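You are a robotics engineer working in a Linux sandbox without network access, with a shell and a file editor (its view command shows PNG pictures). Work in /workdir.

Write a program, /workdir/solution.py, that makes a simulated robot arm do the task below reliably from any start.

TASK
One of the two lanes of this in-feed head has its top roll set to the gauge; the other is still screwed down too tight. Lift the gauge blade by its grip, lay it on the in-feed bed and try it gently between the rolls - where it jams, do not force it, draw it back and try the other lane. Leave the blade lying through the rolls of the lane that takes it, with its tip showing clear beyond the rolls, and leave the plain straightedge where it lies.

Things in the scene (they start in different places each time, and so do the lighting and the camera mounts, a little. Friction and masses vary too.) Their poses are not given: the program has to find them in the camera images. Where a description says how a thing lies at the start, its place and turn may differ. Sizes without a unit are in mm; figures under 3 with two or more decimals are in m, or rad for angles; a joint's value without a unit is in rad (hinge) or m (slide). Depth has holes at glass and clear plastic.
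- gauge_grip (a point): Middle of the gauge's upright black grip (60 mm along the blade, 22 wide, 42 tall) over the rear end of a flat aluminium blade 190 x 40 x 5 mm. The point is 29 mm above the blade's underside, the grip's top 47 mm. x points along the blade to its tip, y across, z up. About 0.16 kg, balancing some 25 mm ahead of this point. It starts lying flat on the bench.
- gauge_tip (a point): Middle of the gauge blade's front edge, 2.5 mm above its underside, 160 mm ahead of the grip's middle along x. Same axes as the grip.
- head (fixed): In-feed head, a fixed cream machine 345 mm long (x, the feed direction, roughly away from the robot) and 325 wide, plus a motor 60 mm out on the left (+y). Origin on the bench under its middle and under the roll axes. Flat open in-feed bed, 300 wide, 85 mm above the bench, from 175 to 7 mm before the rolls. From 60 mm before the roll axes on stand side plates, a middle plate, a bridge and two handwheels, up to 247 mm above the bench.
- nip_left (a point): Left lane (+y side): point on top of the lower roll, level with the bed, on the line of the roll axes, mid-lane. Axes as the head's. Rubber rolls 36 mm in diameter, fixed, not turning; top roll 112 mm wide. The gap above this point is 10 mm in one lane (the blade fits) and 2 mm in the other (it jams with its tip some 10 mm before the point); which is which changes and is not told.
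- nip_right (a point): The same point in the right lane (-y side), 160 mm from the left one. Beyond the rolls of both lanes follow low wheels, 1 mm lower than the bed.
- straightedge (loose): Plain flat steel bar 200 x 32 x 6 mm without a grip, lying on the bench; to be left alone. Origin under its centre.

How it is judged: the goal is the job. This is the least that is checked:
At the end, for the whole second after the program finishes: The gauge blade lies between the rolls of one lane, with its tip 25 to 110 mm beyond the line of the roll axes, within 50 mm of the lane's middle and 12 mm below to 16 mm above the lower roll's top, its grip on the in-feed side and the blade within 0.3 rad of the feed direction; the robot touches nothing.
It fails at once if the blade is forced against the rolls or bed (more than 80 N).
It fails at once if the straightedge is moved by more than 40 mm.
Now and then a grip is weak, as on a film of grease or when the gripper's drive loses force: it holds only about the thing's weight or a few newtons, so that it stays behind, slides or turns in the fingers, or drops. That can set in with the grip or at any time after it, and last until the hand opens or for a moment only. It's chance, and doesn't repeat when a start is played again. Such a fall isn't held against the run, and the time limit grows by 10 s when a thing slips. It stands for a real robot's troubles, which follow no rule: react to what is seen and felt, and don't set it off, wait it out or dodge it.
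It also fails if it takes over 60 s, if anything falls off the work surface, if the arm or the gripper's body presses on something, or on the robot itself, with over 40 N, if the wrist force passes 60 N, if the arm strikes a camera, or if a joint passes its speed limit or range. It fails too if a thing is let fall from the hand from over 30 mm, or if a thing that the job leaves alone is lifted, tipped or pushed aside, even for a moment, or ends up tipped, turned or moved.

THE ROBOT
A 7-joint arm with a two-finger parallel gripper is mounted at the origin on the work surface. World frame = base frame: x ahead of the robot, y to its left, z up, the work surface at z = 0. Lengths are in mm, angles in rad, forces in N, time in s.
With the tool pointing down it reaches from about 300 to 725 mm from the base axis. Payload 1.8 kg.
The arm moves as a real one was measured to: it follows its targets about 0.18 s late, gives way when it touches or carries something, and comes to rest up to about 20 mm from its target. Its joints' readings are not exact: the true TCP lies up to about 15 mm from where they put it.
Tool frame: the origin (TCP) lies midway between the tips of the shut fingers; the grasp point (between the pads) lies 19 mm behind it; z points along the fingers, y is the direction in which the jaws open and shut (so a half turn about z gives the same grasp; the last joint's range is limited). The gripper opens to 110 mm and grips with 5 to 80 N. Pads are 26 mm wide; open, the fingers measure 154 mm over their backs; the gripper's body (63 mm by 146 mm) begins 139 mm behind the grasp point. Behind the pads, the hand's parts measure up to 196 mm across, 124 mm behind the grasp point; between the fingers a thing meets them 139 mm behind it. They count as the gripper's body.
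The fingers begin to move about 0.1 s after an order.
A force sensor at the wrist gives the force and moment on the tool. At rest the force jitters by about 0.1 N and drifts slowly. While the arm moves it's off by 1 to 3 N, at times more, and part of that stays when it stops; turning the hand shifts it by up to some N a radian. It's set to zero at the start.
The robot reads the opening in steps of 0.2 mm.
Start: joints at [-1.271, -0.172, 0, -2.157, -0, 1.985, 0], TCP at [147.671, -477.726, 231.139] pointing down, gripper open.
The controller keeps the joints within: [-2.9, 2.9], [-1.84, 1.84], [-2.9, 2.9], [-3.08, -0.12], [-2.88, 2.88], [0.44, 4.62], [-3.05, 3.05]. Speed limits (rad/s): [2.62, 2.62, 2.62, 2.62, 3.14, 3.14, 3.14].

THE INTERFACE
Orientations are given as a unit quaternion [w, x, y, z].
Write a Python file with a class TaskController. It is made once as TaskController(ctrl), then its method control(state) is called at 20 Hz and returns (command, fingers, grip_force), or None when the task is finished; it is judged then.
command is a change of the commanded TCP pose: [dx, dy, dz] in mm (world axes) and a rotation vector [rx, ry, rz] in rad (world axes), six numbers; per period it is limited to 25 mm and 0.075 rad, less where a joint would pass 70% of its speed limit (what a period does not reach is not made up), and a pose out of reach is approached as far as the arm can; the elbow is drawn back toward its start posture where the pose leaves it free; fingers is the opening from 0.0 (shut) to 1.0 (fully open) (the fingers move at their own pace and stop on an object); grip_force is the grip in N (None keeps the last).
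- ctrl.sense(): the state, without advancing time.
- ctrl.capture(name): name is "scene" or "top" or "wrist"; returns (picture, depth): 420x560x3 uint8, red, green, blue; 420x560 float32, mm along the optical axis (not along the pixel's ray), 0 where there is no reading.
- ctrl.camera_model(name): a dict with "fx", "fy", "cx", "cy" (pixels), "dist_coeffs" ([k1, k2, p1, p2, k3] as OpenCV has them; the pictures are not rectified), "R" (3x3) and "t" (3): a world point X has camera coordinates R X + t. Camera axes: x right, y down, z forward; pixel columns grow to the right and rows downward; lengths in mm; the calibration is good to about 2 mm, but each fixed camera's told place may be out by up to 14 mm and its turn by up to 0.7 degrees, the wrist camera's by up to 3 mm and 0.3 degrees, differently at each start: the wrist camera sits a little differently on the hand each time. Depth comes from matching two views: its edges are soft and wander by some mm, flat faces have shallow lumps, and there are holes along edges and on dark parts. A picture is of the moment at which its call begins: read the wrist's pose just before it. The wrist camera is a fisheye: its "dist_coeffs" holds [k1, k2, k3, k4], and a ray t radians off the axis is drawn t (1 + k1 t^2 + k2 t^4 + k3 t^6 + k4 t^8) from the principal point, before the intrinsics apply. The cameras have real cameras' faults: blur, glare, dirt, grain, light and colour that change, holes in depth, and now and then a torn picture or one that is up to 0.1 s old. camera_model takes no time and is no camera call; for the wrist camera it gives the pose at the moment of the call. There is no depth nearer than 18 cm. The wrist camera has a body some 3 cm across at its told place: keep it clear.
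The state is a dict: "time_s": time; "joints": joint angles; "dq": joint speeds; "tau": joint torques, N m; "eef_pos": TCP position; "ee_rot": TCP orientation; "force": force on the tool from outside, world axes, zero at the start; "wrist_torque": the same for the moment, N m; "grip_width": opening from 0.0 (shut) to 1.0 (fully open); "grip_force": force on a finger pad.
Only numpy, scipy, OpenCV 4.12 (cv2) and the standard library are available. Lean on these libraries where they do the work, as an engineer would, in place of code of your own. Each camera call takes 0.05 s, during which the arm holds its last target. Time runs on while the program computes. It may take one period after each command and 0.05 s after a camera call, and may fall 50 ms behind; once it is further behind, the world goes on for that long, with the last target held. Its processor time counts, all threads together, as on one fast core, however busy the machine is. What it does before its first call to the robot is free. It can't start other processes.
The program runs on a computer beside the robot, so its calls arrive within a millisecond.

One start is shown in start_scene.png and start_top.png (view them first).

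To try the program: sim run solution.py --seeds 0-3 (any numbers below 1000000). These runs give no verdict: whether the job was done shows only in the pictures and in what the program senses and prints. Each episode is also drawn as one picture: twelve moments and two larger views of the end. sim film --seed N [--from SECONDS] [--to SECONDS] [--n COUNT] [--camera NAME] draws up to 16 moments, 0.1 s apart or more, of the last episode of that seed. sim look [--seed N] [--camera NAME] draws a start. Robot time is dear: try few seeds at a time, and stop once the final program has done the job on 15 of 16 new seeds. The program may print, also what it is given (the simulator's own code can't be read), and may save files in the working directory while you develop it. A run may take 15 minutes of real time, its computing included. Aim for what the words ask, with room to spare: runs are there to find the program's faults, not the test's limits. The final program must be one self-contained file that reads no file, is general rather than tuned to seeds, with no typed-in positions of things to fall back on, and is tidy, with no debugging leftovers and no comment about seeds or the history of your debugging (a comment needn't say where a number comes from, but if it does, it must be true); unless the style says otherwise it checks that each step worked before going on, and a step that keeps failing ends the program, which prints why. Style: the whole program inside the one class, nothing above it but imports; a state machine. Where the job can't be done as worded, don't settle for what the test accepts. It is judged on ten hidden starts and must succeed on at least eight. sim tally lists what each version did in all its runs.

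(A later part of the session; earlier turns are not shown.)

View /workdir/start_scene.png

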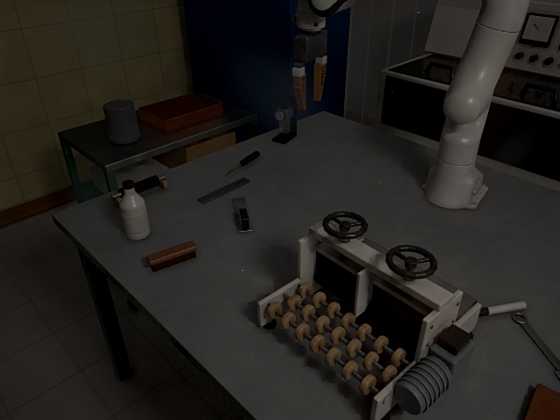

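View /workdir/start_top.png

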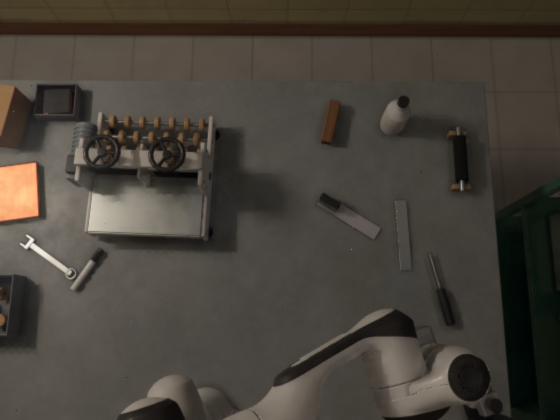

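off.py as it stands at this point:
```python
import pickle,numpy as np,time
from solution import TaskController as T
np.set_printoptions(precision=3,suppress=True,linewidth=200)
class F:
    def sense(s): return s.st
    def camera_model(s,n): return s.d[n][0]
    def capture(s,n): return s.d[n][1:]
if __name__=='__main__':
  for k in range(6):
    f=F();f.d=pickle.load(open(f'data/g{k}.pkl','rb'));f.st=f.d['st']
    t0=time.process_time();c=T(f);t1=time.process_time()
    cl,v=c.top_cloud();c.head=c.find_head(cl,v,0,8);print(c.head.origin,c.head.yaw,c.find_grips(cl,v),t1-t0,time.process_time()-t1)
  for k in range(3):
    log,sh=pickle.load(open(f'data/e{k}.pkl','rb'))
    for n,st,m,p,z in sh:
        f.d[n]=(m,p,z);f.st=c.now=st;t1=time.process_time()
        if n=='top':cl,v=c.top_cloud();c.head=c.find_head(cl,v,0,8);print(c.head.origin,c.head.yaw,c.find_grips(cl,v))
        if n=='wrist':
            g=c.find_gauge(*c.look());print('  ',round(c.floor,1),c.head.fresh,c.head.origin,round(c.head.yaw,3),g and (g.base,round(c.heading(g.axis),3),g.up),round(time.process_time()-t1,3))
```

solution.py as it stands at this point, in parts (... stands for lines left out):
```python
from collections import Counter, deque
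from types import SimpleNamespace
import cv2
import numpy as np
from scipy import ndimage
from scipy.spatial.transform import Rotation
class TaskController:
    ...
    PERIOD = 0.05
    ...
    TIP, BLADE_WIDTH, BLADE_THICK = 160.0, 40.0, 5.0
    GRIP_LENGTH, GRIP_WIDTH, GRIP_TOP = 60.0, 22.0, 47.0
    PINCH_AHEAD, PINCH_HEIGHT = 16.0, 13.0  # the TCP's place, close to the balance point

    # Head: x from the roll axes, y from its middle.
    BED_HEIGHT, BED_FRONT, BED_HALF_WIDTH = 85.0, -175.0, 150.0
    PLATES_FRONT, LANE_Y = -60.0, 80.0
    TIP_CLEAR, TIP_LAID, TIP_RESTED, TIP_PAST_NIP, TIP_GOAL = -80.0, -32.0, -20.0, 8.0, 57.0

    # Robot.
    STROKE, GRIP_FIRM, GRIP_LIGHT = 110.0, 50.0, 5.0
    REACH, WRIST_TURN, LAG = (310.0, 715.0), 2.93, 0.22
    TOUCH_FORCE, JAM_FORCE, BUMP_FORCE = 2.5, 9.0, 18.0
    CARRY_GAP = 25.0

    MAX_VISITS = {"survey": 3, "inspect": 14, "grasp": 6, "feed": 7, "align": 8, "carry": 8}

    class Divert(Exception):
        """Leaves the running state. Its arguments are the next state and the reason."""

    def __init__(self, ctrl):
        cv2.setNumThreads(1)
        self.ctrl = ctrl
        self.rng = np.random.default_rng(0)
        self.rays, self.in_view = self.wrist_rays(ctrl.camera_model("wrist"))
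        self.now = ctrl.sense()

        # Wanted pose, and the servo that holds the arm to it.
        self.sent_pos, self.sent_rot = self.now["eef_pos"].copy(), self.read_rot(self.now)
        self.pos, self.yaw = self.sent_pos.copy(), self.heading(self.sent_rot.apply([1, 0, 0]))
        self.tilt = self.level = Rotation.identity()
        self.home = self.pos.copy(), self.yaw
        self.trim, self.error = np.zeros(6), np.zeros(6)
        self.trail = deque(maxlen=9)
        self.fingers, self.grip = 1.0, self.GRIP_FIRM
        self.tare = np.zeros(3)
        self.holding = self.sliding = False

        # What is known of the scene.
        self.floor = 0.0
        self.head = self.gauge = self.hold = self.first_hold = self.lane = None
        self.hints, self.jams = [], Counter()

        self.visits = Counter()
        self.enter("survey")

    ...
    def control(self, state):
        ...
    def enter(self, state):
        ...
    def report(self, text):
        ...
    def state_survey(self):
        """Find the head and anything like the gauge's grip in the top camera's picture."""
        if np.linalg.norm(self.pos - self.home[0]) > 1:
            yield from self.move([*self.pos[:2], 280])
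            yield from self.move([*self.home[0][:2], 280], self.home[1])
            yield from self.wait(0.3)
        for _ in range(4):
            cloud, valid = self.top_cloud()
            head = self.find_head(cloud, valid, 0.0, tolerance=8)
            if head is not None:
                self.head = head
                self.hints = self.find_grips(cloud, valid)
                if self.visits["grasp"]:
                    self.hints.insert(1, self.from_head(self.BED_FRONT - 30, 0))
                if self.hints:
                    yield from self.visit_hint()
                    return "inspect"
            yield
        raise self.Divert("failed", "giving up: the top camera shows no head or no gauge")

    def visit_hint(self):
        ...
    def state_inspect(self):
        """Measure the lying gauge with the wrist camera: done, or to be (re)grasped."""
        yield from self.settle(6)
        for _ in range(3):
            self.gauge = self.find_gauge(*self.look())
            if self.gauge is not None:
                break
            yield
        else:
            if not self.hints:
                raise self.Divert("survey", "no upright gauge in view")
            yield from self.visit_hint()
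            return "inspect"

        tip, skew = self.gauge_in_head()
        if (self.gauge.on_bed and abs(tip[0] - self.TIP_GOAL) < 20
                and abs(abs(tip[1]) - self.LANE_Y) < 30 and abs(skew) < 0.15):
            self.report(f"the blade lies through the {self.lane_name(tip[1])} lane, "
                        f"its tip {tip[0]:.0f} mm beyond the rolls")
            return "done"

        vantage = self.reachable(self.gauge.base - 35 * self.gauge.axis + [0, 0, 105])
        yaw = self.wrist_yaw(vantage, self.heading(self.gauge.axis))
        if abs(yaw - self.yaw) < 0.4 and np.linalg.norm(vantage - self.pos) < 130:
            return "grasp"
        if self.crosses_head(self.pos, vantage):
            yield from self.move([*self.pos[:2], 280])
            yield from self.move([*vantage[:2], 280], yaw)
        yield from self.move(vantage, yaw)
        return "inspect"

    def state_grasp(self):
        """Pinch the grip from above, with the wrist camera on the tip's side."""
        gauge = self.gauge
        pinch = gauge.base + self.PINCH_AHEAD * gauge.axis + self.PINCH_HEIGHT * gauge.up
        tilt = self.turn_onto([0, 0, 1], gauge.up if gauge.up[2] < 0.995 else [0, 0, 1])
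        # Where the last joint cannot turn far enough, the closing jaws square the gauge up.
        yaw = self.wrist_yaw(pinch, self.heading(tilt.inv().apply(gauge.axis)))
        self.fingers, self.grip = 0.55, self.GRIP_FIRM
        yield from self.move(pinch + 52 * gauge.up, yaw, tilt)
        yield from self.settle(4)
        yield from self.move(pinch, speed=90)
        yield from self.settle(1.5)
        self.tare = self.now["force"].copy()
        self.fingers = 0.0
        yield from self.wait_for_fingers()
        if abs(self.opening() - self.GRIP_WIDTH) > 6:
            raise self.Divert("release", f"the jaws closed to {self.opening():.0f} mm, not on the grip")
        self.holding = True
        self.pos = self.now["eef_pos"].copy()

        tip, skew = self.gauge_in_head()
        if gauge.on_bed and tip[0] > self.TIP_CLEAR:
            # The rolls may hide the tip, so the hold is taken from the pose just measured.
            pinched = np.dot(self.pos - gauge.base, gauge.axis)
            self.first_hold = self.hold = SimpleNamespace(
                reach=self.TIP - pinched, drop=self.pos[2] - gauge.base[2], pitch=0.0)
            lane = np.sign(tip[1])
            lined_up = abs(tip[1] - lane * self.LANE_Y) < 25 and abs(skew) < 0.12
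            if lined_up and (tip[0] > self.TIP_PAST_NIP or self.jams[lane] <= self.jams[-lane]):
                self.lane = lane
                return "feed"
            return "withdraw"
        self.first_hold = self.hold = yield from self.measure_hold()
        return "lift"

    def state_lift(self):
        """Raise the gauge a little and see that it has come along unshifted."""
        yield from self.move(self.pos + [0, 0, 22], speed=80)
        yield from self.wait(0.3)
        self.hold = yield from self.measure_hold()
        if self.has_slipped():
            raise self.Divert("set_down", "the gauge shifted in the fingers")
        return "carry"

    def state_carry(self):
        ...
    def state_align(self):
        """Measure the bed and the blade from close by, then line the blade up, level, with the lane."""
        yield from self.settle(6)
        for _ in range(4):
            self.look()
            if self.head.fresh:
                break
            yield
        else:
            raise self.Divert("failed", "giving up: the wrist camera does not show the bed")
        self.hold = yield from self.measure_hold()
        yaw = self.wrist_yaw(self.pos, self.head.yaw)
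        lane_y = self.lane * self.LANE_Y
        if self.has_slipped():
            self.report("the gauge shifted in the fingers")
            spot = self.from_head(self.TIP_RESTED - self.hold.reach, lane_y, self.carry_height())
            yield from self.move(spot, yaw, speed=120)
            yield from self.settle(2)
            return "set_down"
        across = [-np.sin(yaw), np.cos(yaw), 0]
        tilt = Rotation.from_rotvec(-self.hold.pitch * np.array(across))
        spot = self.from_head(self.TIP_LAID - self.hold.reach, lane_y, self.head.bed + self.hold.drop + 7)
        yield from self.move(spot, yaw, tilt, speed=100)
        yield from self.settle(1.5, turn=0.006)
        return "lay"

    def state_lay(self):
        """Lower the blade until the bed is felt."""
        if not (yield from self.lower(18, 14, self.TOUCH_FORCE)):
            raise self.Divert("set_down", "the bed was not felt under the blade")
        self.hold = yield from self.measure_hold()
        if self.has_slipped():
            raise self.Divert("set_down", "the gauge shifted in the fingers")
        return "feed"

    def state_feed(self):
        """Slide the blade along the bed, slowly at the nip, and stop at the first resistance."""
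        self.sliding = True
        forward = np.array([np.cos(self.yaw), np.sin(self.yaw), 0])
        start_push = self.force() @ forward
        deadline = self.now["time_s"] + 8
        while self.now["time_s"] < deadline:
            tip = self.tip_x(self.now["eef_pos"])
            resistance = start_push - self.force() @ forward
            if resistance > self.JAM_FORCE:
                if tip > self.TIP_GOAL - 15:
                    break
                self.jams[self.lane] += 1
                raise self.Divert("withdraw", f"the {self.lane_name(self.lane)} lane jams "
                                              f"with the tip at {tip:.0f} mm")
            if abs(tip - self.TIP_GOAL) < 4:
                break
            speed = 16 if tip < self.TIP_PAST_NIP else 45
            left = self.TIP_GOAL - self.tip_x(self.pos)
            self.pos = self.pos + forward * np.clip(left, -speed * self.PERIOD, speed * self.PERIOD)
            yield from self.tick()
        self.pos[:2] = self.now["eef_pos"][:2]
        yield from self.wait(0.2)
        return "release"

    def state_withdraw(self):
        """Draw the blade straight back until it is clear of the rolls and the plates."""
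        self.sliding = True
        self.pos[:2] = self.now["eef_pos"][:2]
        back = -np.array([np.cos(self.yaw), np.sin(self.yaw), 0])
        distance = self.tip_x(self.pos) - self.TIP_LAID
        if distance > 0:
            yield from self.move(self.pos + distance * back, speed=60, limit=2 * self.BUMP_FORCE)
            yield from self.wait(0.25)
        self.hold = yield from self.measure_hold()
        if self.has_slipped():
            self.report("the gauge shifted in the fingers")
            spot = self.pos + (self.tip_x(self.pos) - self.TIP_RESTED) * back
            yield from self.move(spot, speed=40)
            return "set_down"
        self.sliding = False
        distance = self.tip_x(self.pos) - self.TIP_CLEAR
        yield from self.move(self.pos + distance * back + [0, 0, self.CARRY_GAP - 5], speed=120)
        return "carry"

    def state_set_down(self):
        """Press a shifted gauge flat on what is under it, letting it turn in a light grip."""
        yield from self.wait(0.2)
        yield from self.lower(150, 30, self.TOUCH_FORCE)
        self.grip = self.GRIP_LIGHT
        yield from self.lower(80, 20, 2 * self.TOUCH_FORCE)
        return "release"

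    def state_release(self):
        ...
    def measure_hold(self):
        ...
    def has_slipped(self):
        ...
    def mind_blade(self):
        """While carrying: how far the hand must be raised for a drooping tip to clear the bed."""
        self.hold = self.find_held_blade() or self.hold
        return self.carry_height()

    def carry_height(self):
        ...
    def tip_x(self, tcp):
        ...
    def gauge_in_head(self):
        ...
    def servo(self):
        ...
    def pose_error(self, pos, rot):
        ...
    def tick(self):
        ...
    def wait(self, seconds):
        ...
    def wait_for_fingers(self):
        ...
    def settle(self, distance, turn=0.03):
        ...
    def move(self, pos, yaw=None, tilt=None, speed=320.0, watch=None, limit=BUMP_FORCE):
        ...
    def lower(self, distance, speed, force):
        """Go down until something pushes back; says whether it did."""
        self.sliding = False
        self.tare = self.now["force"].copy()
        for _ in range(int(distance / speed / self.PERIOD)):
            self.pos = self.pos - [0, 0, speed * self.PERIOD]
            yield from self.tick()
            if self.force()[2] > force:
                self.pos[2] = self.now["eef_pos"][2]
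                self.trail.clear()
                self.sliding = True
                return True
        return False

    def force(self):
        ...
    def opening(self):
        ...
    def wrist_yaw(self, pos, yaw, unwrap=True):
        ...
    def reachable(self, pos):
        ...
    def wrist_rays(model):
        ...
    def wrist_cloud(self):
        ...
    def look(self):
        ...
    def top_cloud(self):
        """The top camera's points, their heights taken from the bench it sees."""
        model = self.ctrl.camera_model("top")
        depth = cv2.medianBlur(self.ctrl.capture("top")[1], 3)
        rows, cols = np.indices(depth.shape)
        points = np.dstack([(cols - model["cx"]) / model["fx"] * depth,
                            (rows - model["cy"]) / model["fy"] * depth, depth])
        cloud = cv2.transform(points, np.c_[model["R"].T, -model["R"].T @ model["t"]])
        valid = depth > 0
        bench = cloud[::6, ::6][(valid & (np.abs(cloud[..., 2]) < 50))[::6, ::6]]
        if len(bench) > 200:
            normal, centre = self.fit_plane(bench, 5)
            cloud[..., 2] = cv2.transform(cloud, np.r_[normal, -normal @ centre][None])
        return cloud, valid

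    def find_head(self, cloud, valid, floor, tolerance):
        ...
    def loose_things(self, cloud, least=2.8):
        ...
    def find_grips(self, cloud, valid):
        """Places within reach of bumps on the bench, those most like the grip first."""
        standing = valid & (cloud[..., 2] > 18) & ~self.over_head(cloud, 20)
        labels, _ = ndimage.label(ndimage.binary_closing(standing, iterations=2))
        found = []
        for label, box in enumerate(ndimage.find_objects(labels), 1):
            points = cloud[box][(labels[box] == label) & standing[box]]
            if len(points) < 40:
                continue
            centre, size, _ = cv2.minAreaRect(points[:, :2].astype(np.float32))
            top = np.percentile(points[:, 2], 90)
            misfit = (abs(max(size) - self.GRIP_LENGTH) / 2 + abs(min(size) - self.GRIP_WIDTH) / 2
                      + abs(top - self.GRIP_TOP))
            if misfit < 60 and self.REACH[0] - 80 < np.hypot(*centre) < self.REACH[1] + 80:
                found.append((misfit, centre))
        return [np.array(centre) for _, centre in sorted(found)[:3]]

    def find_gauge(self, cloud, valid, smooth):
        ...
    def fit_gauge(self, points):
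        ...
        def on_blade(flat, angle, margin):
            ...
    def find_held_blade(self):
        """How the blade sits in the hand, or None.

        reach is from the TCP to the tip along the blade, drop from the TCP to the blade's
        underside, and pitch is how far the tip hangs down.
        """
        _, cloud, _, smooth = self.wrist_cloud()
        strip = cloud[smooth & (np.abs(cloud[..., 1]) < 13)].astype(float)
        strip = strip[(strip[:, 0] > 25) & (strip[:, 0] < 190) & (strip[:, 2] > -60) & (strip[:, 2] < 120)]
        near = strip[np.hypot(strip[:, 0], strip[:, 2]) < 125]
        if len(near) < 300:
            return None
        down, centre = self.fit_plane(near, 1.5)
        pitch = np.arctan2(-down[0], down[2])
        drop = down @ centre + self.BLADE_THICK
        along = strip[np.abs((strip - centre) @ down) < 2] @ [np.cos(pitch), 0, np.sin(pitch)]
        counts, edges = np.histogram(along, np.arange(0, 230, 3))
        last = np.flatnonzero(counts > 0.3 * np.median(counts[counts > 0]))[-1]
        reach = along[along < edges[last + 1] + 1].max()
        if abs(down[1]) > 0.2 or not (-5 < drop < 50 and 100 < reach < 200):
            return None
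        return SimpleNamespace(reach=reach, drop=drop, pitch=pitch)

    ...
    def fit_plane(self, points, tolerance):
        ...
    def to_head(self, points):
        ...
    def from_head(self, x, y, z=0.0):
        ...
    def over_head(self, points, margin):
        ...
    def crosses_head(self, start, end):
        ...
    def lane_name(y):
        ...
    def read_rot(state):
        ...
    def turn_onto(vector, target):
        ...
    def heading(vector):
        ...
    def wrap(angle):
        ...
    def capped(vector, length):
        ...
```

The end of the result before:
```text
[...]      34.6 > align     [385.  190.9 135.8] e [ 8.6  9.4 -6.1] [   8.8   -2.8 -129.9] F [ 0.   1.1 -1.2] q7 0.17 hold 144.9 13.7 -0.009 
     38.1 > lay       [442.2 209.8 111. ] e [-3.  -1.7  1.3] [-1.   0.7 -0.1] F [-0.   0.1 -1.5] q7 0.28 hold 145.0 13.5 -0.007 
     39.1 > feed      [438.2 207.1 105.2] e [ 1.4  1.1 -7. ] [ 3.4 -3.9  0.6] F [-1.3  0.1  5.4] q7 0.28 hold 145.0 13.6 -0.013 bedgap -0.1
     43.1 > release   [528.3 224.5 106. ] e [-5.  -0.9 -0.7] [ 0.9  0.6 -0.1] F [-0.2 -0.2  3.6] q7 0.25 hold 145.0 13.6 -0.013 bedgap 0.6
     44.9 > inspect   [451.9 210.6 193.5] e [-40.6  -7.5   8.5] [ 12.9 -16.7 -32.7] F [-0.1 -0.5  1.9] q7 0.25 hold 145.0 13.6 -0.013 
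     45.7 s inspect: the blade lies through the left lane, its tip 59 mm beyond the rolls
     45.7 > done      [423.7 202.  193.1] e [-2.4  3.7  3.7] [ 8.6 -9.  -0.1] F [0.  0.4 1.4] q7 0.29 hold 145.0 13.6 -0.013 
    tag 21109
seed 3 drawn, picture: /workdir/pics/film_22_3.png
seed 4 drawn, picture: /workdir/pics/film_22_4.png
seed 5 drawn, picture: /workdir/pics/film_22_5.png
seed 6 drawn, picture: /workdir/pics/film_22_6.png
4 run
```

```bash
cd /workdir; cat > t2.py <<'E'
import pickle,numpy as np,cv2,glob
from off import F,T
ims=[]
for fn in sorted(glob.glob('data/r*.pkl')):
    log,sh=pickle.load(open(fn,'rb'))
    f=F();f.d={s[0]:s[2:5] for s in sh[::-1]};f.st=sh[0][1];c=T(f)
    out=[];ins=[]
    for n,st,m,p,z,state in sh:
        if n!='wrist':continue
        f.d[n]=(m,p,z);f.st=c.now=st
        if state=='inspect': ins.append(round(st['time_s'],1));continue
        h=c.find_held_blade(); out.append((round(h.reach) if h else -1,p,z))
    r=[o[0] for o in out];print(fn,ins,r)
    for o in out:
        if o[0]<np.median(r)-4 and len(ims)<8:
            h=cv2.applyColorMap(np.clip((o[2]-180)*1.5,0,255).astype('u1'),cv2.COLORMAP_TURBO);h[o[2]==0]=0
            ims.append(cv2.resize(np.vstack([o[1][50:290,220:340,::-1],h[50:290,220:340]]),None,fx=1.8,fy=1.8))
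cv2.imwrite('a.png',np.hstack(ims))
E
python3 t2.py; sim film --seed 6 --from 19.5 --to 31 --n 12
```

View /workdir/a.png

```text
data/r15137.pkl [2.5, 4.9, 25.1] [142, 141, 141, 141, 140, 141, 141, 141, 140, 140, 141, 141, 141, 141, 141, 142]
data/r19140.pkl [2.8, 5.4, 16.6, 34.5] [144, 144, 141, 140, 140, 140, 139, 139, 138, 139, 139, 139, 139, 139, 139, 139, 139, 142]
data/r19522.pkl [2.1, 5.6, 25.6, 43.9] [145, 144, 145, 145, 143, 144, 144, 143, 144, 143, 145, 144, 144, 145, 145, 144, 145, 144, 145, 143, 142, 141, 141, 141, 141, 143]
data/r20228.pkl [1.8, 1.9, 2.0, 5.0, 8.8, 37.8] [142, 141, 141, 141, 141, 140, 140, 140, 140, 140, 140, 140, 140, 140, 140, 141, 141, 141, 141, 141, 141, 141, 140, 141, 140, 141, 141]
data/r21109.pkl [2.8, 4.2, 22.8, 25.6, 45.7] [141, 140, 139, 139, 139, 139, 139, 139, 140, 138, 139, 140, 140, 141, 142, 141, 121, 146, 144, 145, 144, 144, 145, 144, 145, 145, 145, 145, 144, 145, 144, 145, 145]
data/r21172.pkl [2.7, 6.7, 28.1] [144, 144, 143, 143, 144, 143, 144, 143, 143, 143, 143, 143, 143, 143, 142, 143, 142, 142, 143, 143, 138, 145]
data/r22395.pkl [2.6, 12.8, 14.4, 41.2] [144, 143, 144, 143, 143, 142, 142, 142, -1, -1, 144, 143, 142, 142, 141, 141, 142, 141, 141, 142, 143, 142, 144, 143, 143, 143, 143, 143, 142, 143]
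data/r23240.pkl [2.7, 4.5, 24.8] [145, 145, 145, 144, 144, 144, 144, 144, 144, 145, 144, 144, 145, 145, 145, 145, 145]
data/r23451.pkl [2.2, 6.2, 25.8] [145, 144, 145, 144, 144, 144, 144, 145, 144, 144, 142, 144, 144, 144, 144, 144, 144, 145]
picture: /workdir/pics/part_0_6.png
```

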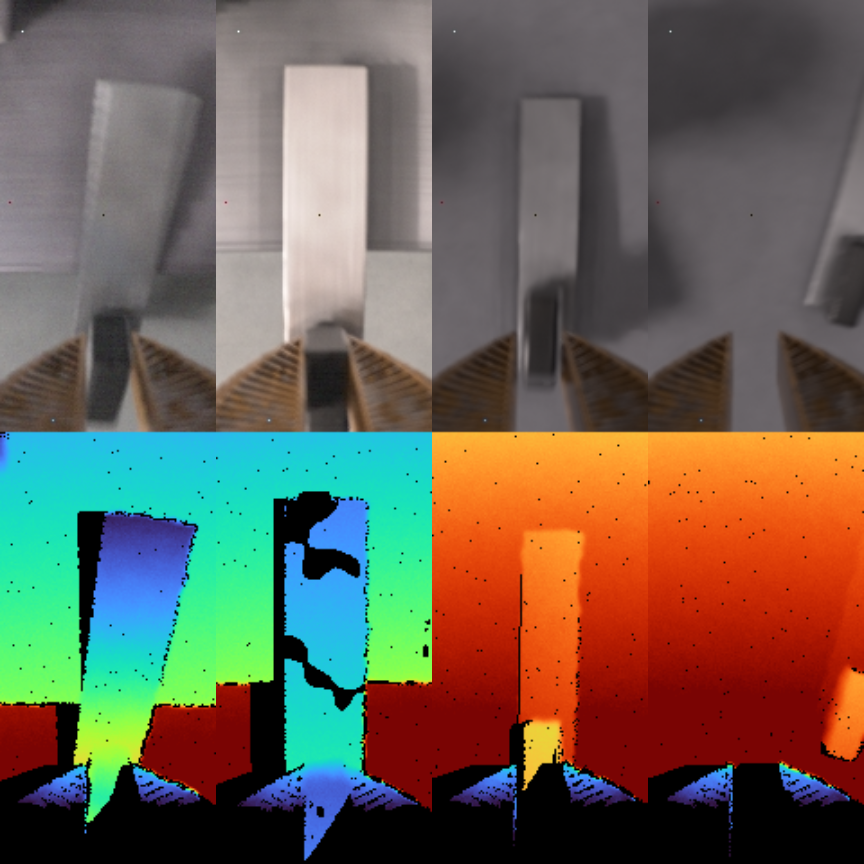

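```bash
cd /workdir; python3 - <<'E'
s=open('solution.py').read()
def rep(a,b):
    global s
    assert s.count(a)==1,(s.count(a),a)
    s=s.replace(a,b)
rep("""    TIP_CLEAR, TIP_LAID, TIP_RESTED, TIP_PAST_NIP, TIP_GOAL = -80.0, -32.0, -20.0, 8.0, 57.0
""","""
    # Stations of the tip along the head's x.
    TIP_CLEAR = -80.0  # clear of the plates
    TIP_LAID = -29.0  # short of the rolls, with the balance point over the bed
    TIP_PAST_NIP = 8.0
    TIP_GOAL = 57.0  # well out of the rolls, with the hand short of the handwheels
""")
rep('''"align": 8, "carry": 8}''','''"align": 8, "set_down": 6,
                  "release": 8}''')
rep("""        tip, skew = self.gauge_in_head()
        if gauge.on_bed and tip[0] > self.TIP_CLEAR:
            # The rolls may hide the tip, so the hold is taken from the pose just measured.
            pinched = np.dot(self.pos - gauge.base, gauge.axis)
            self.first_hold = self.hold = SimpleNamespace(
                reach=self.TIP - pinched, drop=self.pos[2] - gauge.base[2], pitch=0.0)
            lane""","""        # The rolls may hide the tip, so the hold is first taken from the pose just measured.
        offset = self.pos - gauge.base
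        self.first_hold = self.hold = SimpleNamespace(
            reach=self.TIP - offset @ gauge.axis, drop=offset @ gauge.up, pitch=0.0)
        tip, skew = self.gauge_in_head()
        if gauge.on_bed and tip[0] > self.TIP_CLEAR:
            lane""")
rep("""        self.hold = yield from self.measure_hold()
        if self.has_slipped():
            raise self.Divert("set_down", "the gauge shifted in the fingers")
        return "carry"
""","""        yield from self.check_hold()
        return "carry"
""")
rep("""        self.hold = yield from self.measure_hold()
        yaw = self.wrist_yaw(self.pos, self.head.yaw)
        lane_y = self.lane * self.LANE_Y
        if self.has_slipped():
            self.report("the gauge shifted in the fingers")
            spot = self.from_head(self.TIP_RESTED - self.hold.reach, lane_y, self.carry_height())
            yield from self.move(spot, yaw, speed=120)
            yield from self.settle(2)
            return "set_down"
""","""        yield from self.check_hold()
        yaw = self.wrist_yaw(self.pos, self.head.yaw)
""")
rep("""        spot = self.from_head(self.TIP_LAID - self.hold.reach, lane_y, self.head.bed + self.hold.drop + 7)
""","""        spot = self.from_head(self.TIP_LAID - self.hold.reach, self.lane * self.LANE_Y,
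                              self.head.bed + self.hold.drop + 7)
""")
rep("""        if not (yield from self.lower(18, 14, self.TOUCH_FORCE)):
            raise self.Divert("set_down", "the bed was not felt under the blade")
        self.hold = yield from self.measure_hold()
        if self.has_slipped():
            raise self.Divert("set_down", "the gauge shifted in the fingers")
""","""        self.tare = self.now["force"].copy()
        if not (yield from self.lower(22, 14, self.TOUCH_FORCE)):
            raise self.Divert("set_down", "the bed was not felt under the blade")
        yield from self.wait(0.15)
        yield from self.check_hold()
""")
rep("""        self.hold = yield from self.measure_hold()
        if self.has_slipped():
            self.report("the gauge shifted in the fingers")
            spot = self.pos + (self.tip_x(self.pos) - self.TIP_RESTED) * back
            yield from self.move(spot, speed=40)
            return "set_down"
""","""        yield from self.check_hold()
""")
rep("""        yield from self.wait(0.2)
        yield from self.lower(150, 30, self.TOUCH_FORCE)
        self.grip = self.GRIP_LIGHT
        yield from self.lower(80, 20, 2 * self.TOUCH_FORCE)
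        return "release"
""","""        y = self.to_head(self.pos)[1]
        if (self.pos[2] > self.floor + self.BED_HEIGHT and abs(y) < self.BED_HALF_WIDTH
                and abs(self.yaw - self.head.yaw) < 0.3 and self.tip_x(self.pos) < self.TIP_LAID - 3):
            yield from self.move(self.from_head(self.TIP_LAID - self.hold.reach, y, self.pos[2]), speed=120)
            yield from self.settle(3)
        yield from self.wait(0.2)
        self.tare = self.now["force"].copy()
        yield from self.lower(200, 25, self.TOUCH_FORCE)
        self.grip = self.GRIP_LIGHT
        yield from self.wait(0.2)
        if not (yield from self.lower(90, 18, 2 * self.TOUCH_FORCE)):
            raise self.Divert("failed", "giving up: nothing is felt under the gauge")
        return "release"
""")
rep("""        self.sliding = False
        self.tare = self.now["force"].copy()
        for _""","""        self.sliding = False
        for _""")
rep("""        for _ in range(4):
            hold = self.find_held_blade()
            if hold is not None:
                return hold
            yield from self.tick()
        raise self.Divert("set_down", "the blade is not seen in the hand")

    def has_slipped(self):
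        now, first = self.hold, self.first_hold
        return (abs(now.pitch - first.pitch) > 0.05 or abs(now.reach - first.reach) > 8
                or abs(now.drop - first.drop) > 5)
""","""        \"\"\"Of a few pictures, the one with the longest blade: glare can only cut it short.\"\"\"
        for _ in range(2):
            holds = [hold for hold in (self.find_held_blade() for _ in range(3)) if hold is not None]
            if holds:
                return max(holds, key=lambda hold: hold.reach)
            yield from self.tick()
        raise self.Divert("set_down", "the blade is not seen in the hand")

    def check_hold(self):
        now = self.hold = yield from self.measure_hold()
        first = self.first_hold
        if (abs(now.pitch - first.pitch) > 0.06 or abs(now.reach - first.reach) > 10
                or abs(now.drop - first.drop) > 5):
            raise self.Divert("set_down", "the gauge has shifted in the fingers")
""")
rep("""While carrying: how far the hand must be raised for a drooping tip to clear the bed.""","""While carrying: the height the hand needs for the tip to clear the bed, even if it droops.""")
rep("""        depth = cv2.medianBlur(self.ctrl.capture("top")[1], 3)
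""","""        _, middle, farthest = np.sort([self.ctrl.capture("top")[1] for _ in range(3)], axis=0)
        depth = cv2.medianBlur(np.where(middle > 0, middle, farthest), 3)
""")
rep("""The top camera's points, their""","""The top camera's points from three pictures, their""")
rep("""ndimage.label(ndimage.binary_closing(standing, iterations=2))""","""ndimage.label(ndimage.binary_dilation(standing, iterations=4))""")
rep("""            misfit = (abs(max(size) - self.GRIP_LENGTH) / 2 + abs(min(size) - self.GRIP_WIDTH) / 2
                      + abs(top - self.GRIP_TOP))
""","""            misfit = ((abs(max(size) - self.GRIP_LENGTH) + abs(min(size) - self.GRIP_WIDTH)) / 3
                      + abs(top - self.GRIP_TOP))
""")
rep("if len(points) < 40:","if len(points) < 30:")
rep("misfit < 60","misfit < 50")
rep("""        along = strip[np.abs((strip - centre) @ down) < 2] @ [np.cos(pitch), 0, np.sin(pitch)]
        counts, edges = np.histogram(along, np.arange(0, 230, 3))
        last = np.flatnonzero(counts > 0.3 * np.median(counts[counts > 0]))[-1]
        reach = along[along < edges[last + 1] + 1].max()
        if abs(down[1]) > 0.2 or not (-5 < drop < 50 and 100 < reach < 200):
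            return None
        return SimpleNamespace(reach=reach, drop=drop, pitch=pitch)
""","""        along = strip[np.abs((strip - centre) @ down) < 2] @ [np.cos(pitch), 0, np.sin(pitch)]
        counts, edges = np.histogram(along, np.arange(0, 230, 3))
        if abs(down[1]) > 0.2 or not -5 < drop < 45 or not counts.any():
            return None
        last = np.flatnonzero(counts > 0.25 * np.median(counts[counts > 0]))[-1]
        reach = along[along < edges[last + 1] + 1].max()
        return SimpleNamespace(reach=reach, drop=drop, pitch=pitch) if 100 < reach < 200 else None
""")
open('solution.py','w').write(s)
E
cat > plans.py <<'E'
BY={'15137':dict(state='carry',at=0.5,dur=9,w=21.95),'23240':dict(state='carry',at=1.5,dur=0.28,w=22.1),'20228':dict(state='withdraw',at=0.0,dur=9,w=22.2),'23451':dict(state='align',at=2.0,dur=9,w=22.1)}
PLANS=list(BY.values())
E
cat solution.py tail.py plans.py inj.py > dev.py; sim run dev.py --seeds 1,2,7,8 | cut -c1-175
```

```text
seed 1: stopped at 49.25 s: the program stopped with an error, or used up its computing time (49.25 s)
  peaks (forces smoothed over 0.04 s; joint_speed as a share of its limit): {'wrist_N': 7.33, 'joint_speed': 0.41}
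  printed:
    Traceback (most recent call last):
      File "/workdir/dev.py", line 739, in control
        print('tag',s.tag); pickle.dump((s.log,s.spy.shots),open('data/r%s.pkl'%s.tag,'wb'))
                            ~~~~~~~~~~~^^^^^^^^^^^^^^^^^^^^^^^^^^^^^^^^^^^^^^^^^^^^^^^^^^^^^
    OSError: [Errno 27] File too large
      0.0 > survey    [ 147.3 -476.5  230.1] e [0. 0. 0.] [0. 0. 0.] F [0. 0. 0.] q7 -0.00  
    plan {'state': 'carry', 'at': 0.5, 'dur': 9, 'w': 21.95}
      1.7 > inspect   [ 426.6 -262.7  189.9] e [26.8  6.3 -1.5] [12.5 -6.  60.3] F [ 0.8  1.2 -0.6] q7 -0.00  
      3.7 > inspect   [ 445.2 -256.3  116.2] e [ -4.    2.9 -11.2] [ -12.   -14.3 -142.7] F [-0.1 -0.2 -1.5] q7 0.74  
      5.0 > grasp     [ 441.7 -254.3  109.6] e [-0.3  0.3  0.2] [2.4 1.2 4.4] F [-0.2 -0.2  0.2] q7 0.86  
      9.2 > lift      [ 457.4 -305.5   17.9] e [-0.7  0.6 -0.3] [ 1.7  5.  -3.8] F [0.3 0.1 0.3] q7 0.78 hold 141.1 13.2 0.006 
     10.3 > carry     [ 455.  -304.1   41.5] e [ 2.4 -1.3 -1.2] [2.9 2.4 1.2] F [ 0.  -0.1 -1.6] q7 0.78 hold 141.2 13.2 0.006 
     13.9 > align     [399.6  59.5 134.6] e [-0.7 12.1 -5.7] [-0.4 -9.  93. ] F [-0.4  2.5 -0.3] q7 0.20 hold 140.2 13.3 0.006 
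     15.6 s align: the blade is not seen in the hand
     15.6 > set_down  [400.7  65.2 128.8] e [ 1.  -0.1 -1. ] [  6.8 -11.  -11.5] F [ 0.2  0.2 -0.3] q7 0.15 hold 140.2 13.3 0.006 
     19.4 > release   [462.4  63.7  88.4] e [-0.   0.1 -0.9] [-0.1  2.   0.2] F [-2.4 -0.3  6.6] q7 0.18 hold 140.2 13.3 0.006 bedgap -13.6
     20.9 > inspect   [449.1  63.3 168.3] e [-15.5   1.   32.8] [ 8.5 -4.6 -3.6] F [-0.3 -0.6  0.1] q7 0.18 hold 140.2 13.3 0.006 
     21.9 s inspect: no upright gauge in view
     21.9 > survey    [438.   61.  190.3] e [-1.4  3.5  3.2] [ 8.4 -2.5 -1.7] F [0.1 0.3 0.7] q7 0.18 hold 140.2 13.3 0.006 
     26.9 > inspect   [ 420.2 -266.3  195.5] e [25.6  8.9 -9.3] [10.  -1.6 59.1] F [0.1 1.2 0.2] q7 0.03 hold 140.2 13.3 0.006 
     28.9 > inspect   [ 440.3 -259.5  116. ] e [ -6.2   3.3 -11.7] [ -19.7    0.5 -132.3] F [-0.1 -0.6  0. ] q7 0.63 hold 140.2 13.3 0.006 
     29.4 > grasp     [ 440.3 -259.3  109.3] e [-5.4  2.4  0. ] [-21.7   0.3 -27.2] F [-0.2 -0.6  0.6] q7 0.71 hold 140.2 13.3 0.006 
     33.9 > lift      [ 453.1 -305.6   17.2] e [-0.2  1.2 -0.2] [ 3.   3.8 -3.9] F [0.1 0.  0.1] q7 0.69 hold 143.7 12.6 0.007 
     35.0 > carry     [ 450.6 -304.5   40.8] e [ 2.6 -1.2 -1.1] [ 2.8  1.8 -2.9] F [-0.  -0.3 -1.7] q7 0.69 hold 142.0 12.8 0.004 
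     38.6 > align     [392.5  63.5 128.9] e [ 3.8 13.6 -1.2] [ 3.7 -3.4 79.8] F [ 0.   2.2 -2.6] q7 0.21 hold 141.8 12.7 0.006 
     41.6 > lay       [461.   47.9 108.2] e [-1.3  0.1  0.4] [-1.1  0.4 -6.4] F [ 0.3  0.5 -1.8] q7 0.14 hold 142.0 12.6 0.007 
     42.8 > feed      [462.1  47.9 101.8] e [-2.2  0.1 -0.1] [ 0.7 -2.7  0.6] F [-0.2 -0.3  1.2] q7 0.15 hold 142.6 12.6 0.001 bedgap 0.3
     46.6 > release   [546.8  46.  102.4] e [-5.3  0.1 -0.6] [1.1 0.5 9.6] F [-0.4 -0.3  3.6] q7 0.15 hold 142.6 12.6 0.001 bedgap 0.9
     48.4 > inspect   [465.9  45.6 190.3] e [-40.3   3.4   8.7] [ 12.9 -20.2 -19.1] F [-1.9 -0.4  1.6] q7 0.14 hold 142.6 12.6 0.001 
     49.2 s inspect: the blade lies through the right lane, its tip 58 mm beyond the rolls
     49.2 > done      [436.5  47.  190.3] e [-0.3  2.5  3.5] [  2.7 -13.1  -7.3] F [-0.3 -0.3  1.7] q7 0.15 hold 142.6 12.6 0.001 
    tag 15137
seed 2: stopped at 34.40 s: the program stopped with an error, or used up its computing time (34.4 s)
  peaks (forces smoothed over 0.04 s; joint_speed as a share of its limit): {'wrist_N': 5.16, 'joint_speed': 0.4}
  printed:
    Traceback (most recent call last):
      File "/workdir/dev.py", line 739, in control
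        print('tag',s.tag); pickle.dump((s.log,s.spy.shots),open('data/r%s.pkl'%s.tag,'wb'))
                            ~~~~~~~~~~~^^^^^^^^^^^^^^^^^^^^^^^^^^^^^^^^^^^^^^^^^^^^^^^^^^^^^
    OSError: [Errno 27] File too large
      0.0 > survey    [ 147.3 -476.5  230.1] e [0. 0. 0.] [0. 0. 0.] F [0. 0. 0.] q7 0.00  
    plan {'state': 'carry', 'at': 1.5, 'dur': 0.28, 'w': 22.1}
      2.0 > inspect   [ 593.4 -345.8  188.1] e [27.5 -3.9  0.3] [ 2.7 16.2 27.3] F [2.  0.2 0.3] q7 0.07  
      4.5 > inspect   [ 580.1 -394.3  114.1] e [-2.  -2.9 -7.3] [-18.8 -14.6 108.9] F [-0.3  0.4 -0.4] q7 -1.42  
      4.7 > grasp     [ 579.2 -395.   110.5] e [-0.1 -1.1 -1.5] [-21.6 -17.5  22.4] F [ 0.1 -0.1  0.1] q7 -1.48  
      8.9 > lift      [ 610.8 -357.2   16.3] e [-2.8  1.4  0.9] [ 3.4  6.5 -1.5] F [-0.2  0.3  0.3] q7 -1.47 hold 144.8 11.2 -0.003 
     10.1 > carry     [ 616.3 -360.1   34.2] e [-5.4  2.9  4.7] [0.7 1.3 0.1] F [-0.1  0.1 -1.3] q7 -1.48 hold 144.8 11.2 -0.002 
     12.1 s carry: the gauge has slipped out of the fingers
     12.1 > release   [ 485.8 -357.4  131.6] e [-79.9  15.1  -3.2] [ -6.1 -25.2  -1.6] F [-0.8 -0.2  0.6] q7 -1.59 hold 143.9 11.4 -0.004 bedgap 35.6
     13.6 > inspect   [ 488.7 -360.9  188.6] e [-3.9  4.2  5.9] [  7.5  11.5 -13.6] F [-0.3  0.3 -0.1] q7 -1.62 hold 143.9 11.4 -0.004 
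     14.6 > inspect   [ 443.9 -364.   123.7] e [-14.8   0.  -24.5] [-10.1 -19.1 -99.1] F [-1.7  0.2 -0.8] q7 -1.30 hold 143.9 11.4 -0.004 
     14.8 > grasp     [ 432.8 -362.7  108.2] e [ 3.1 -1.   0.5] [-16.8 -24.2  -9.3] F [-0.2  0.3 -0.3] q7 -1.25 hold 143.9 11.4 -0.004 
     19.4 > lift      [ 479.2 -335.8   16.7] e [ 0.   0.8 -0.5] [ 3.1  1.7 -0.2] F [ 0.5 -0.1  0.4] q7 -1.16 hold 147.2 12.7 -0.004 
     20.5 > carry     [ 477.2 -335.8   40.7] e [ 1.8  0.2 -1.5] [4.3 3.1 2.5] F [ 0.2  0.1 -1.5] q7 -1.16 hold 145.9 12.7 -0.003 
     24.2 > align     [378.4 -14.1 128.5] e [-2.8 16.4 -2.1] [  3.4  -4.4 -75.1] F [ 0.4  1.  -0.6] q7 -0.14 hold 145.6 12.8 -0.005 
     26.6 > lay       [419.6 -17.1 107.5] e [-0.3 -0.6  0. ] [-0.6  4.4 -1.2] F [ 0.2 -0.4 -2. ] q7 -0.00 hold 146.2 12.8 -0.004 
     27.6 > feed      [421.4 -17.6 100.8] e [-2.5 -0.  -0. ] [-0.5 -0.9  0.5] F [-0.2  0.1  0.5] q7 0.02 hold 146.9 12.8 -0.009 bedgap 0.1
     31.4 > release   [506.1 -23.1 101.1] e [-5.1  0.3 -0.4] [-1.   0.6  0. ] F [-0.2  0.3  3.4] q7 0.05 hold 146.9 12.8 -0.009 bedgap 0.5
     33.2 > inspect   [426.4 -21.3 189.5] e [-37.2   5.8   8.3] [ 14.1 -29.1   0.3] F [-0.3 -0.   1.6] q7 0.05 hold 146.9 12.8 -0.009 
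     34.4 s inspect: the blade lies through the right lane, its tip 57 mm beyond the rolls
     34.4 > done      [399.1 -16.1 191.8] e [-0.   0.5  1.2] [-0.3 -0.5  6.2] F [-0.2  0.4  2.4] q7 0.05 hold 146.9 12.8 -0.009 
    tag 23240
seed 7: ran (35.54 s, 0.09 s of it while the program computed)
  peaks (forces smoothed over 0.04 s; joint_speed as a share of its limit): {'wrist_N': 9.28, 'joint_speed': 0.51}
  printed:
      0.0 > survey    [ 147.3 -476.5  230.1] e [0. 0. 0.] [0. 0. 0.] F [0. 0. 0.] q7 -0.00  
    plan {'state': 'align', 'at': 2.0, 'dur': 9, 'w': 22.1}
      1.6 > inspect   [ 464.1 -476.7  188. ] e [ 25.8 -10.9  -0.1] [ 5.9 19.6 19.3] F [ 1.9 -1.   0.8] q7 0.03  
      5.0 > inspect   [ 477.1 -519.8  112.2] e [ 7.8 -6.2 -2.8] [ -7.9 -33.9 134.2] F [-0.6  0.1 -0.4] q7 -2.70  
      6.3 > grasp     [ 486.9 -527.9  108.1] e [-2.1  2.6  2.2] [-1.6  2.8 -2.9] F [-0.3 -0.4  0.2] q7 -2.82  
     10.2 > lift      [ 460.4 -484.5   18.5] e [-2.   1.5  0.6] [4.1 5.4 2.7] F [-0.1  0.2  0.1] q7 -2.83 hold 146.1 12.4 -0.008 
     11.2 > carry     [ 464.9 -488.8   36.9] e [-4.5  4.2  4.4] [-0.4  0.7  0.1] F [-0.3  0.1 -1.2] q7 -2.84 hold 145.0 12.5 -0.009 
     15.6 > align     [429.2 -22.1 132.8] e [-1.5  9.1 -4. ] [ -13.   -10.2 -110.9] F [-0.1  1.8 -1.3] q7 -0.15 hold 144.2 12.4 -0.007 
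     18.8 > lay       [482.3 -24.4 109.4] e [-1.5 -0.3 -0.3] [-1.3 -2.6  0.1] F [0.3 0.6 0.1] q7 0.05 hold 144.8 12.4 -0.007 
     20.2 s lay: the gauge has shifted in the fingers
     20.2 > set_down  [481.1 -25.   93.9] e [-0.3  0.3 -0.2] [1.  2.5 0.2] F [-0.5  0.2  2.4] q7 0.06 hold 147.5 4.2 -0.007 
     21.8 > release   [481.3 -25.   93.5] e [ -0.5   0.3 -10.6] [ 0.3  3.1 -0. ] F [-0.7 -0.1  5.6] q7 0.07 hold 147.5 4.2 -0.007 bedgap -0.3
     23.3 > inspect   [470.6 -25.7 169.6] e [-13.7   2.7  31.8] [ 7.8 -8.1  1.5] F [-0.1 -0.5 -3.1] q7 0.07 hold 147.5 4.2 -0.007 
     23.9 > grasp     [461.6 -26.3 190.6] e [-2.4  3.2  3.8] [ 9.7 -0.6  4.3] F [ 0.5 -0.3 -2.7] q7 0.07 hold 147.5 4.2 -0.007 
     28.0 > feed      [486.  -23.9 103.2] e [-0.1 -1.  -0.4] [-3.5  3.6 -2.7] F [0.1 0.1 0.5] q7 0.06 hold 143.9 13.4 0.000 bedgap -0.1
     31.6 > release   [570.4 -30.9 103.8] e [-5.3  0.4 -0.6] [0.3 0.6 4.5] F [ 0.  -0.1  1.6] q7 0.07 hold 143.9 13.4 0.000 bedgap 0.5
     33.3 > inspect   [490.6 -25.  191.4] e [-40.1   5.    8.5] [  6.2 -20.5   0.1] F [-1.   0.1 -0.3] q7 0.07 hold 143.9 13.4 0.000 
     34.1 s inspect: the blade lies through the right lane, its tip 57 mm beyond the rolls
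     34.1 > done      [460.9 -23.6 191. ] e [0.5 2.7 3.5] [  7.6 -14.6  -2. ] F [0.1 0.1 0.3] q7 0.07 hold 143.9 13.4 0.000 
    tag 23451
seed 8: stopped at 26.35 s: the program stopped with an error, or used up its computing time (26.35 s)
  peaks (forces smoothed over 0.04 s; joint_speed as a share of its limit): {'wrist_N': 10.04, 'joint_speed': 0.45}
  printed:
    Traceback (most recent call last):
      File "/workdir/dev.py", line 739, in control
        print('tag',s.tag); pickle.dump((s.log,s.spy.shots),open('data/r%s.pkl'%s.tag,'wb'))
                            ~~~~~~~~~~~^^^^^^^^^^^^^^^^^^^^^^^^^^^^^^^^^^^^^^^^^^^^^^^^^^^^^
    OSError: [Errno 27] File too large
      0.0 > survey    [ 147.3 -476.5  230.1] e [0. 0. 0.] [0. 0. 0.] F [0. 0. 0.] q7 0.00  
    plan {'state': 'withdraw', 'at': 0.0, 'dur': 9, 'w': 22.2}
      1.9 > inspect   [ 575.  -392.3  188.2] e [27.6 -6.6  0. ] [ 3.1 15.4 26.4] F [2.8 0.6 0.5] q7 0.06  
      5.3 > inspect   [ 582.6 -411.9  116. ] e [ 0.7 -1.7 -5.2] [-17.7 -19.4 111.1] F [ 0.1  0.7 -0.3] q7 -2.57  
      5.5 > grasp     [ 582.8 -411.7  114.2] e [ 0.6 -1.8 -2.2] [-19.9 -21.5  21.2] F [ 0.6  1.  -0.1] q7 -2.64  
      9.7 > lift      [ 587.4 -394.7   19.1] e [-2.7  1.3  0.8] [ 3.1  6.2 -0.7] F [-0.2  0.2 -0.1] q7 -2.68 hold 144.9 11.8 -0.008 
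     10.8 > carry     [ 592.5 -397.8   37.2] e [-5.2  3.2  4.6] [ 0.4  1.2 -0. ] F [ 0.2 -0.1 -2.1] q7 -2.69 hold 144.7 11.8 -0.008 
     15.8 > align     [356.6 -85.6 132.9] e [-3.8  8.2 -3.9] [ -13.9   -4.7 -110.7] F [ 0.9 -0.5 -2.3] q7 -0.43 hold 143.7 11.7 -0.007 
     18.9 > lay       [405.  -82.5 108.5] e [-1.4 -0.1  0.4] [-1.1 -0.3 -0.1] F [-0.1 -0.9 -2. ] q7 -0.15 hold 144.0 11.6 -0.007 
     20.2 > feed      [407.1 -83.2 101.9] e [-3.2  0.6 -0. ] [-0.2  0.7  0.4] F [-0.1 -0.3  2.9] q7 -0.13 hold 144.7 11.6 -0.012 bedgap -0.1
     22.3 s feed: the right lane jams with the tip at -9 mm
     22.3 > withdraw  [423.2 -84.2 102.1] e [11.8 -1.  -0.2] [ -0.9 -10.5   0.1] F [-9.1  0.6  6. ] q7 -0.10 hold 144.7 11.6 -0.012 bedgap 0.1
     24.2 > carry     [369.1 -79.6 120. ] e [-21.    1.4   3.9] [ 4.9  8.3 11.4] F [-0.2  0.4  1.8] q7 -0.10 hold 145.3 11.6 -0.010 
     25.4 > align     [365.3  72.1 143. ] e [ 0.7  9.8 14.4] [ 20.2   4.2 -27.2] F [ 1.1 -0.1  2. ] q7 0.21 hold 189.7 37.2 -0.008 
     26.4 s align: giving up: the wrist camera does not show the bed
     26.4 > failed    [364.5  79.9 151.7] e [0.1 1.3 1. ] [ 1.9 -9.4  1.8] F [ 0.5 -0.3  1.8] q7 0.25 hold 189.7 37.2 -0.008 
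    tag 20228
seed 1 drawn, picture: /workdir/pics/film_26_1.png
seed 2 drawn, picture: /workdir/pics/film_26_2.png
seed 7 drawn, picture: /workdir/pics/film_26_7.png
seed 8 drawn, picture: /workdir/pics/film_26_8.png
4 run
```

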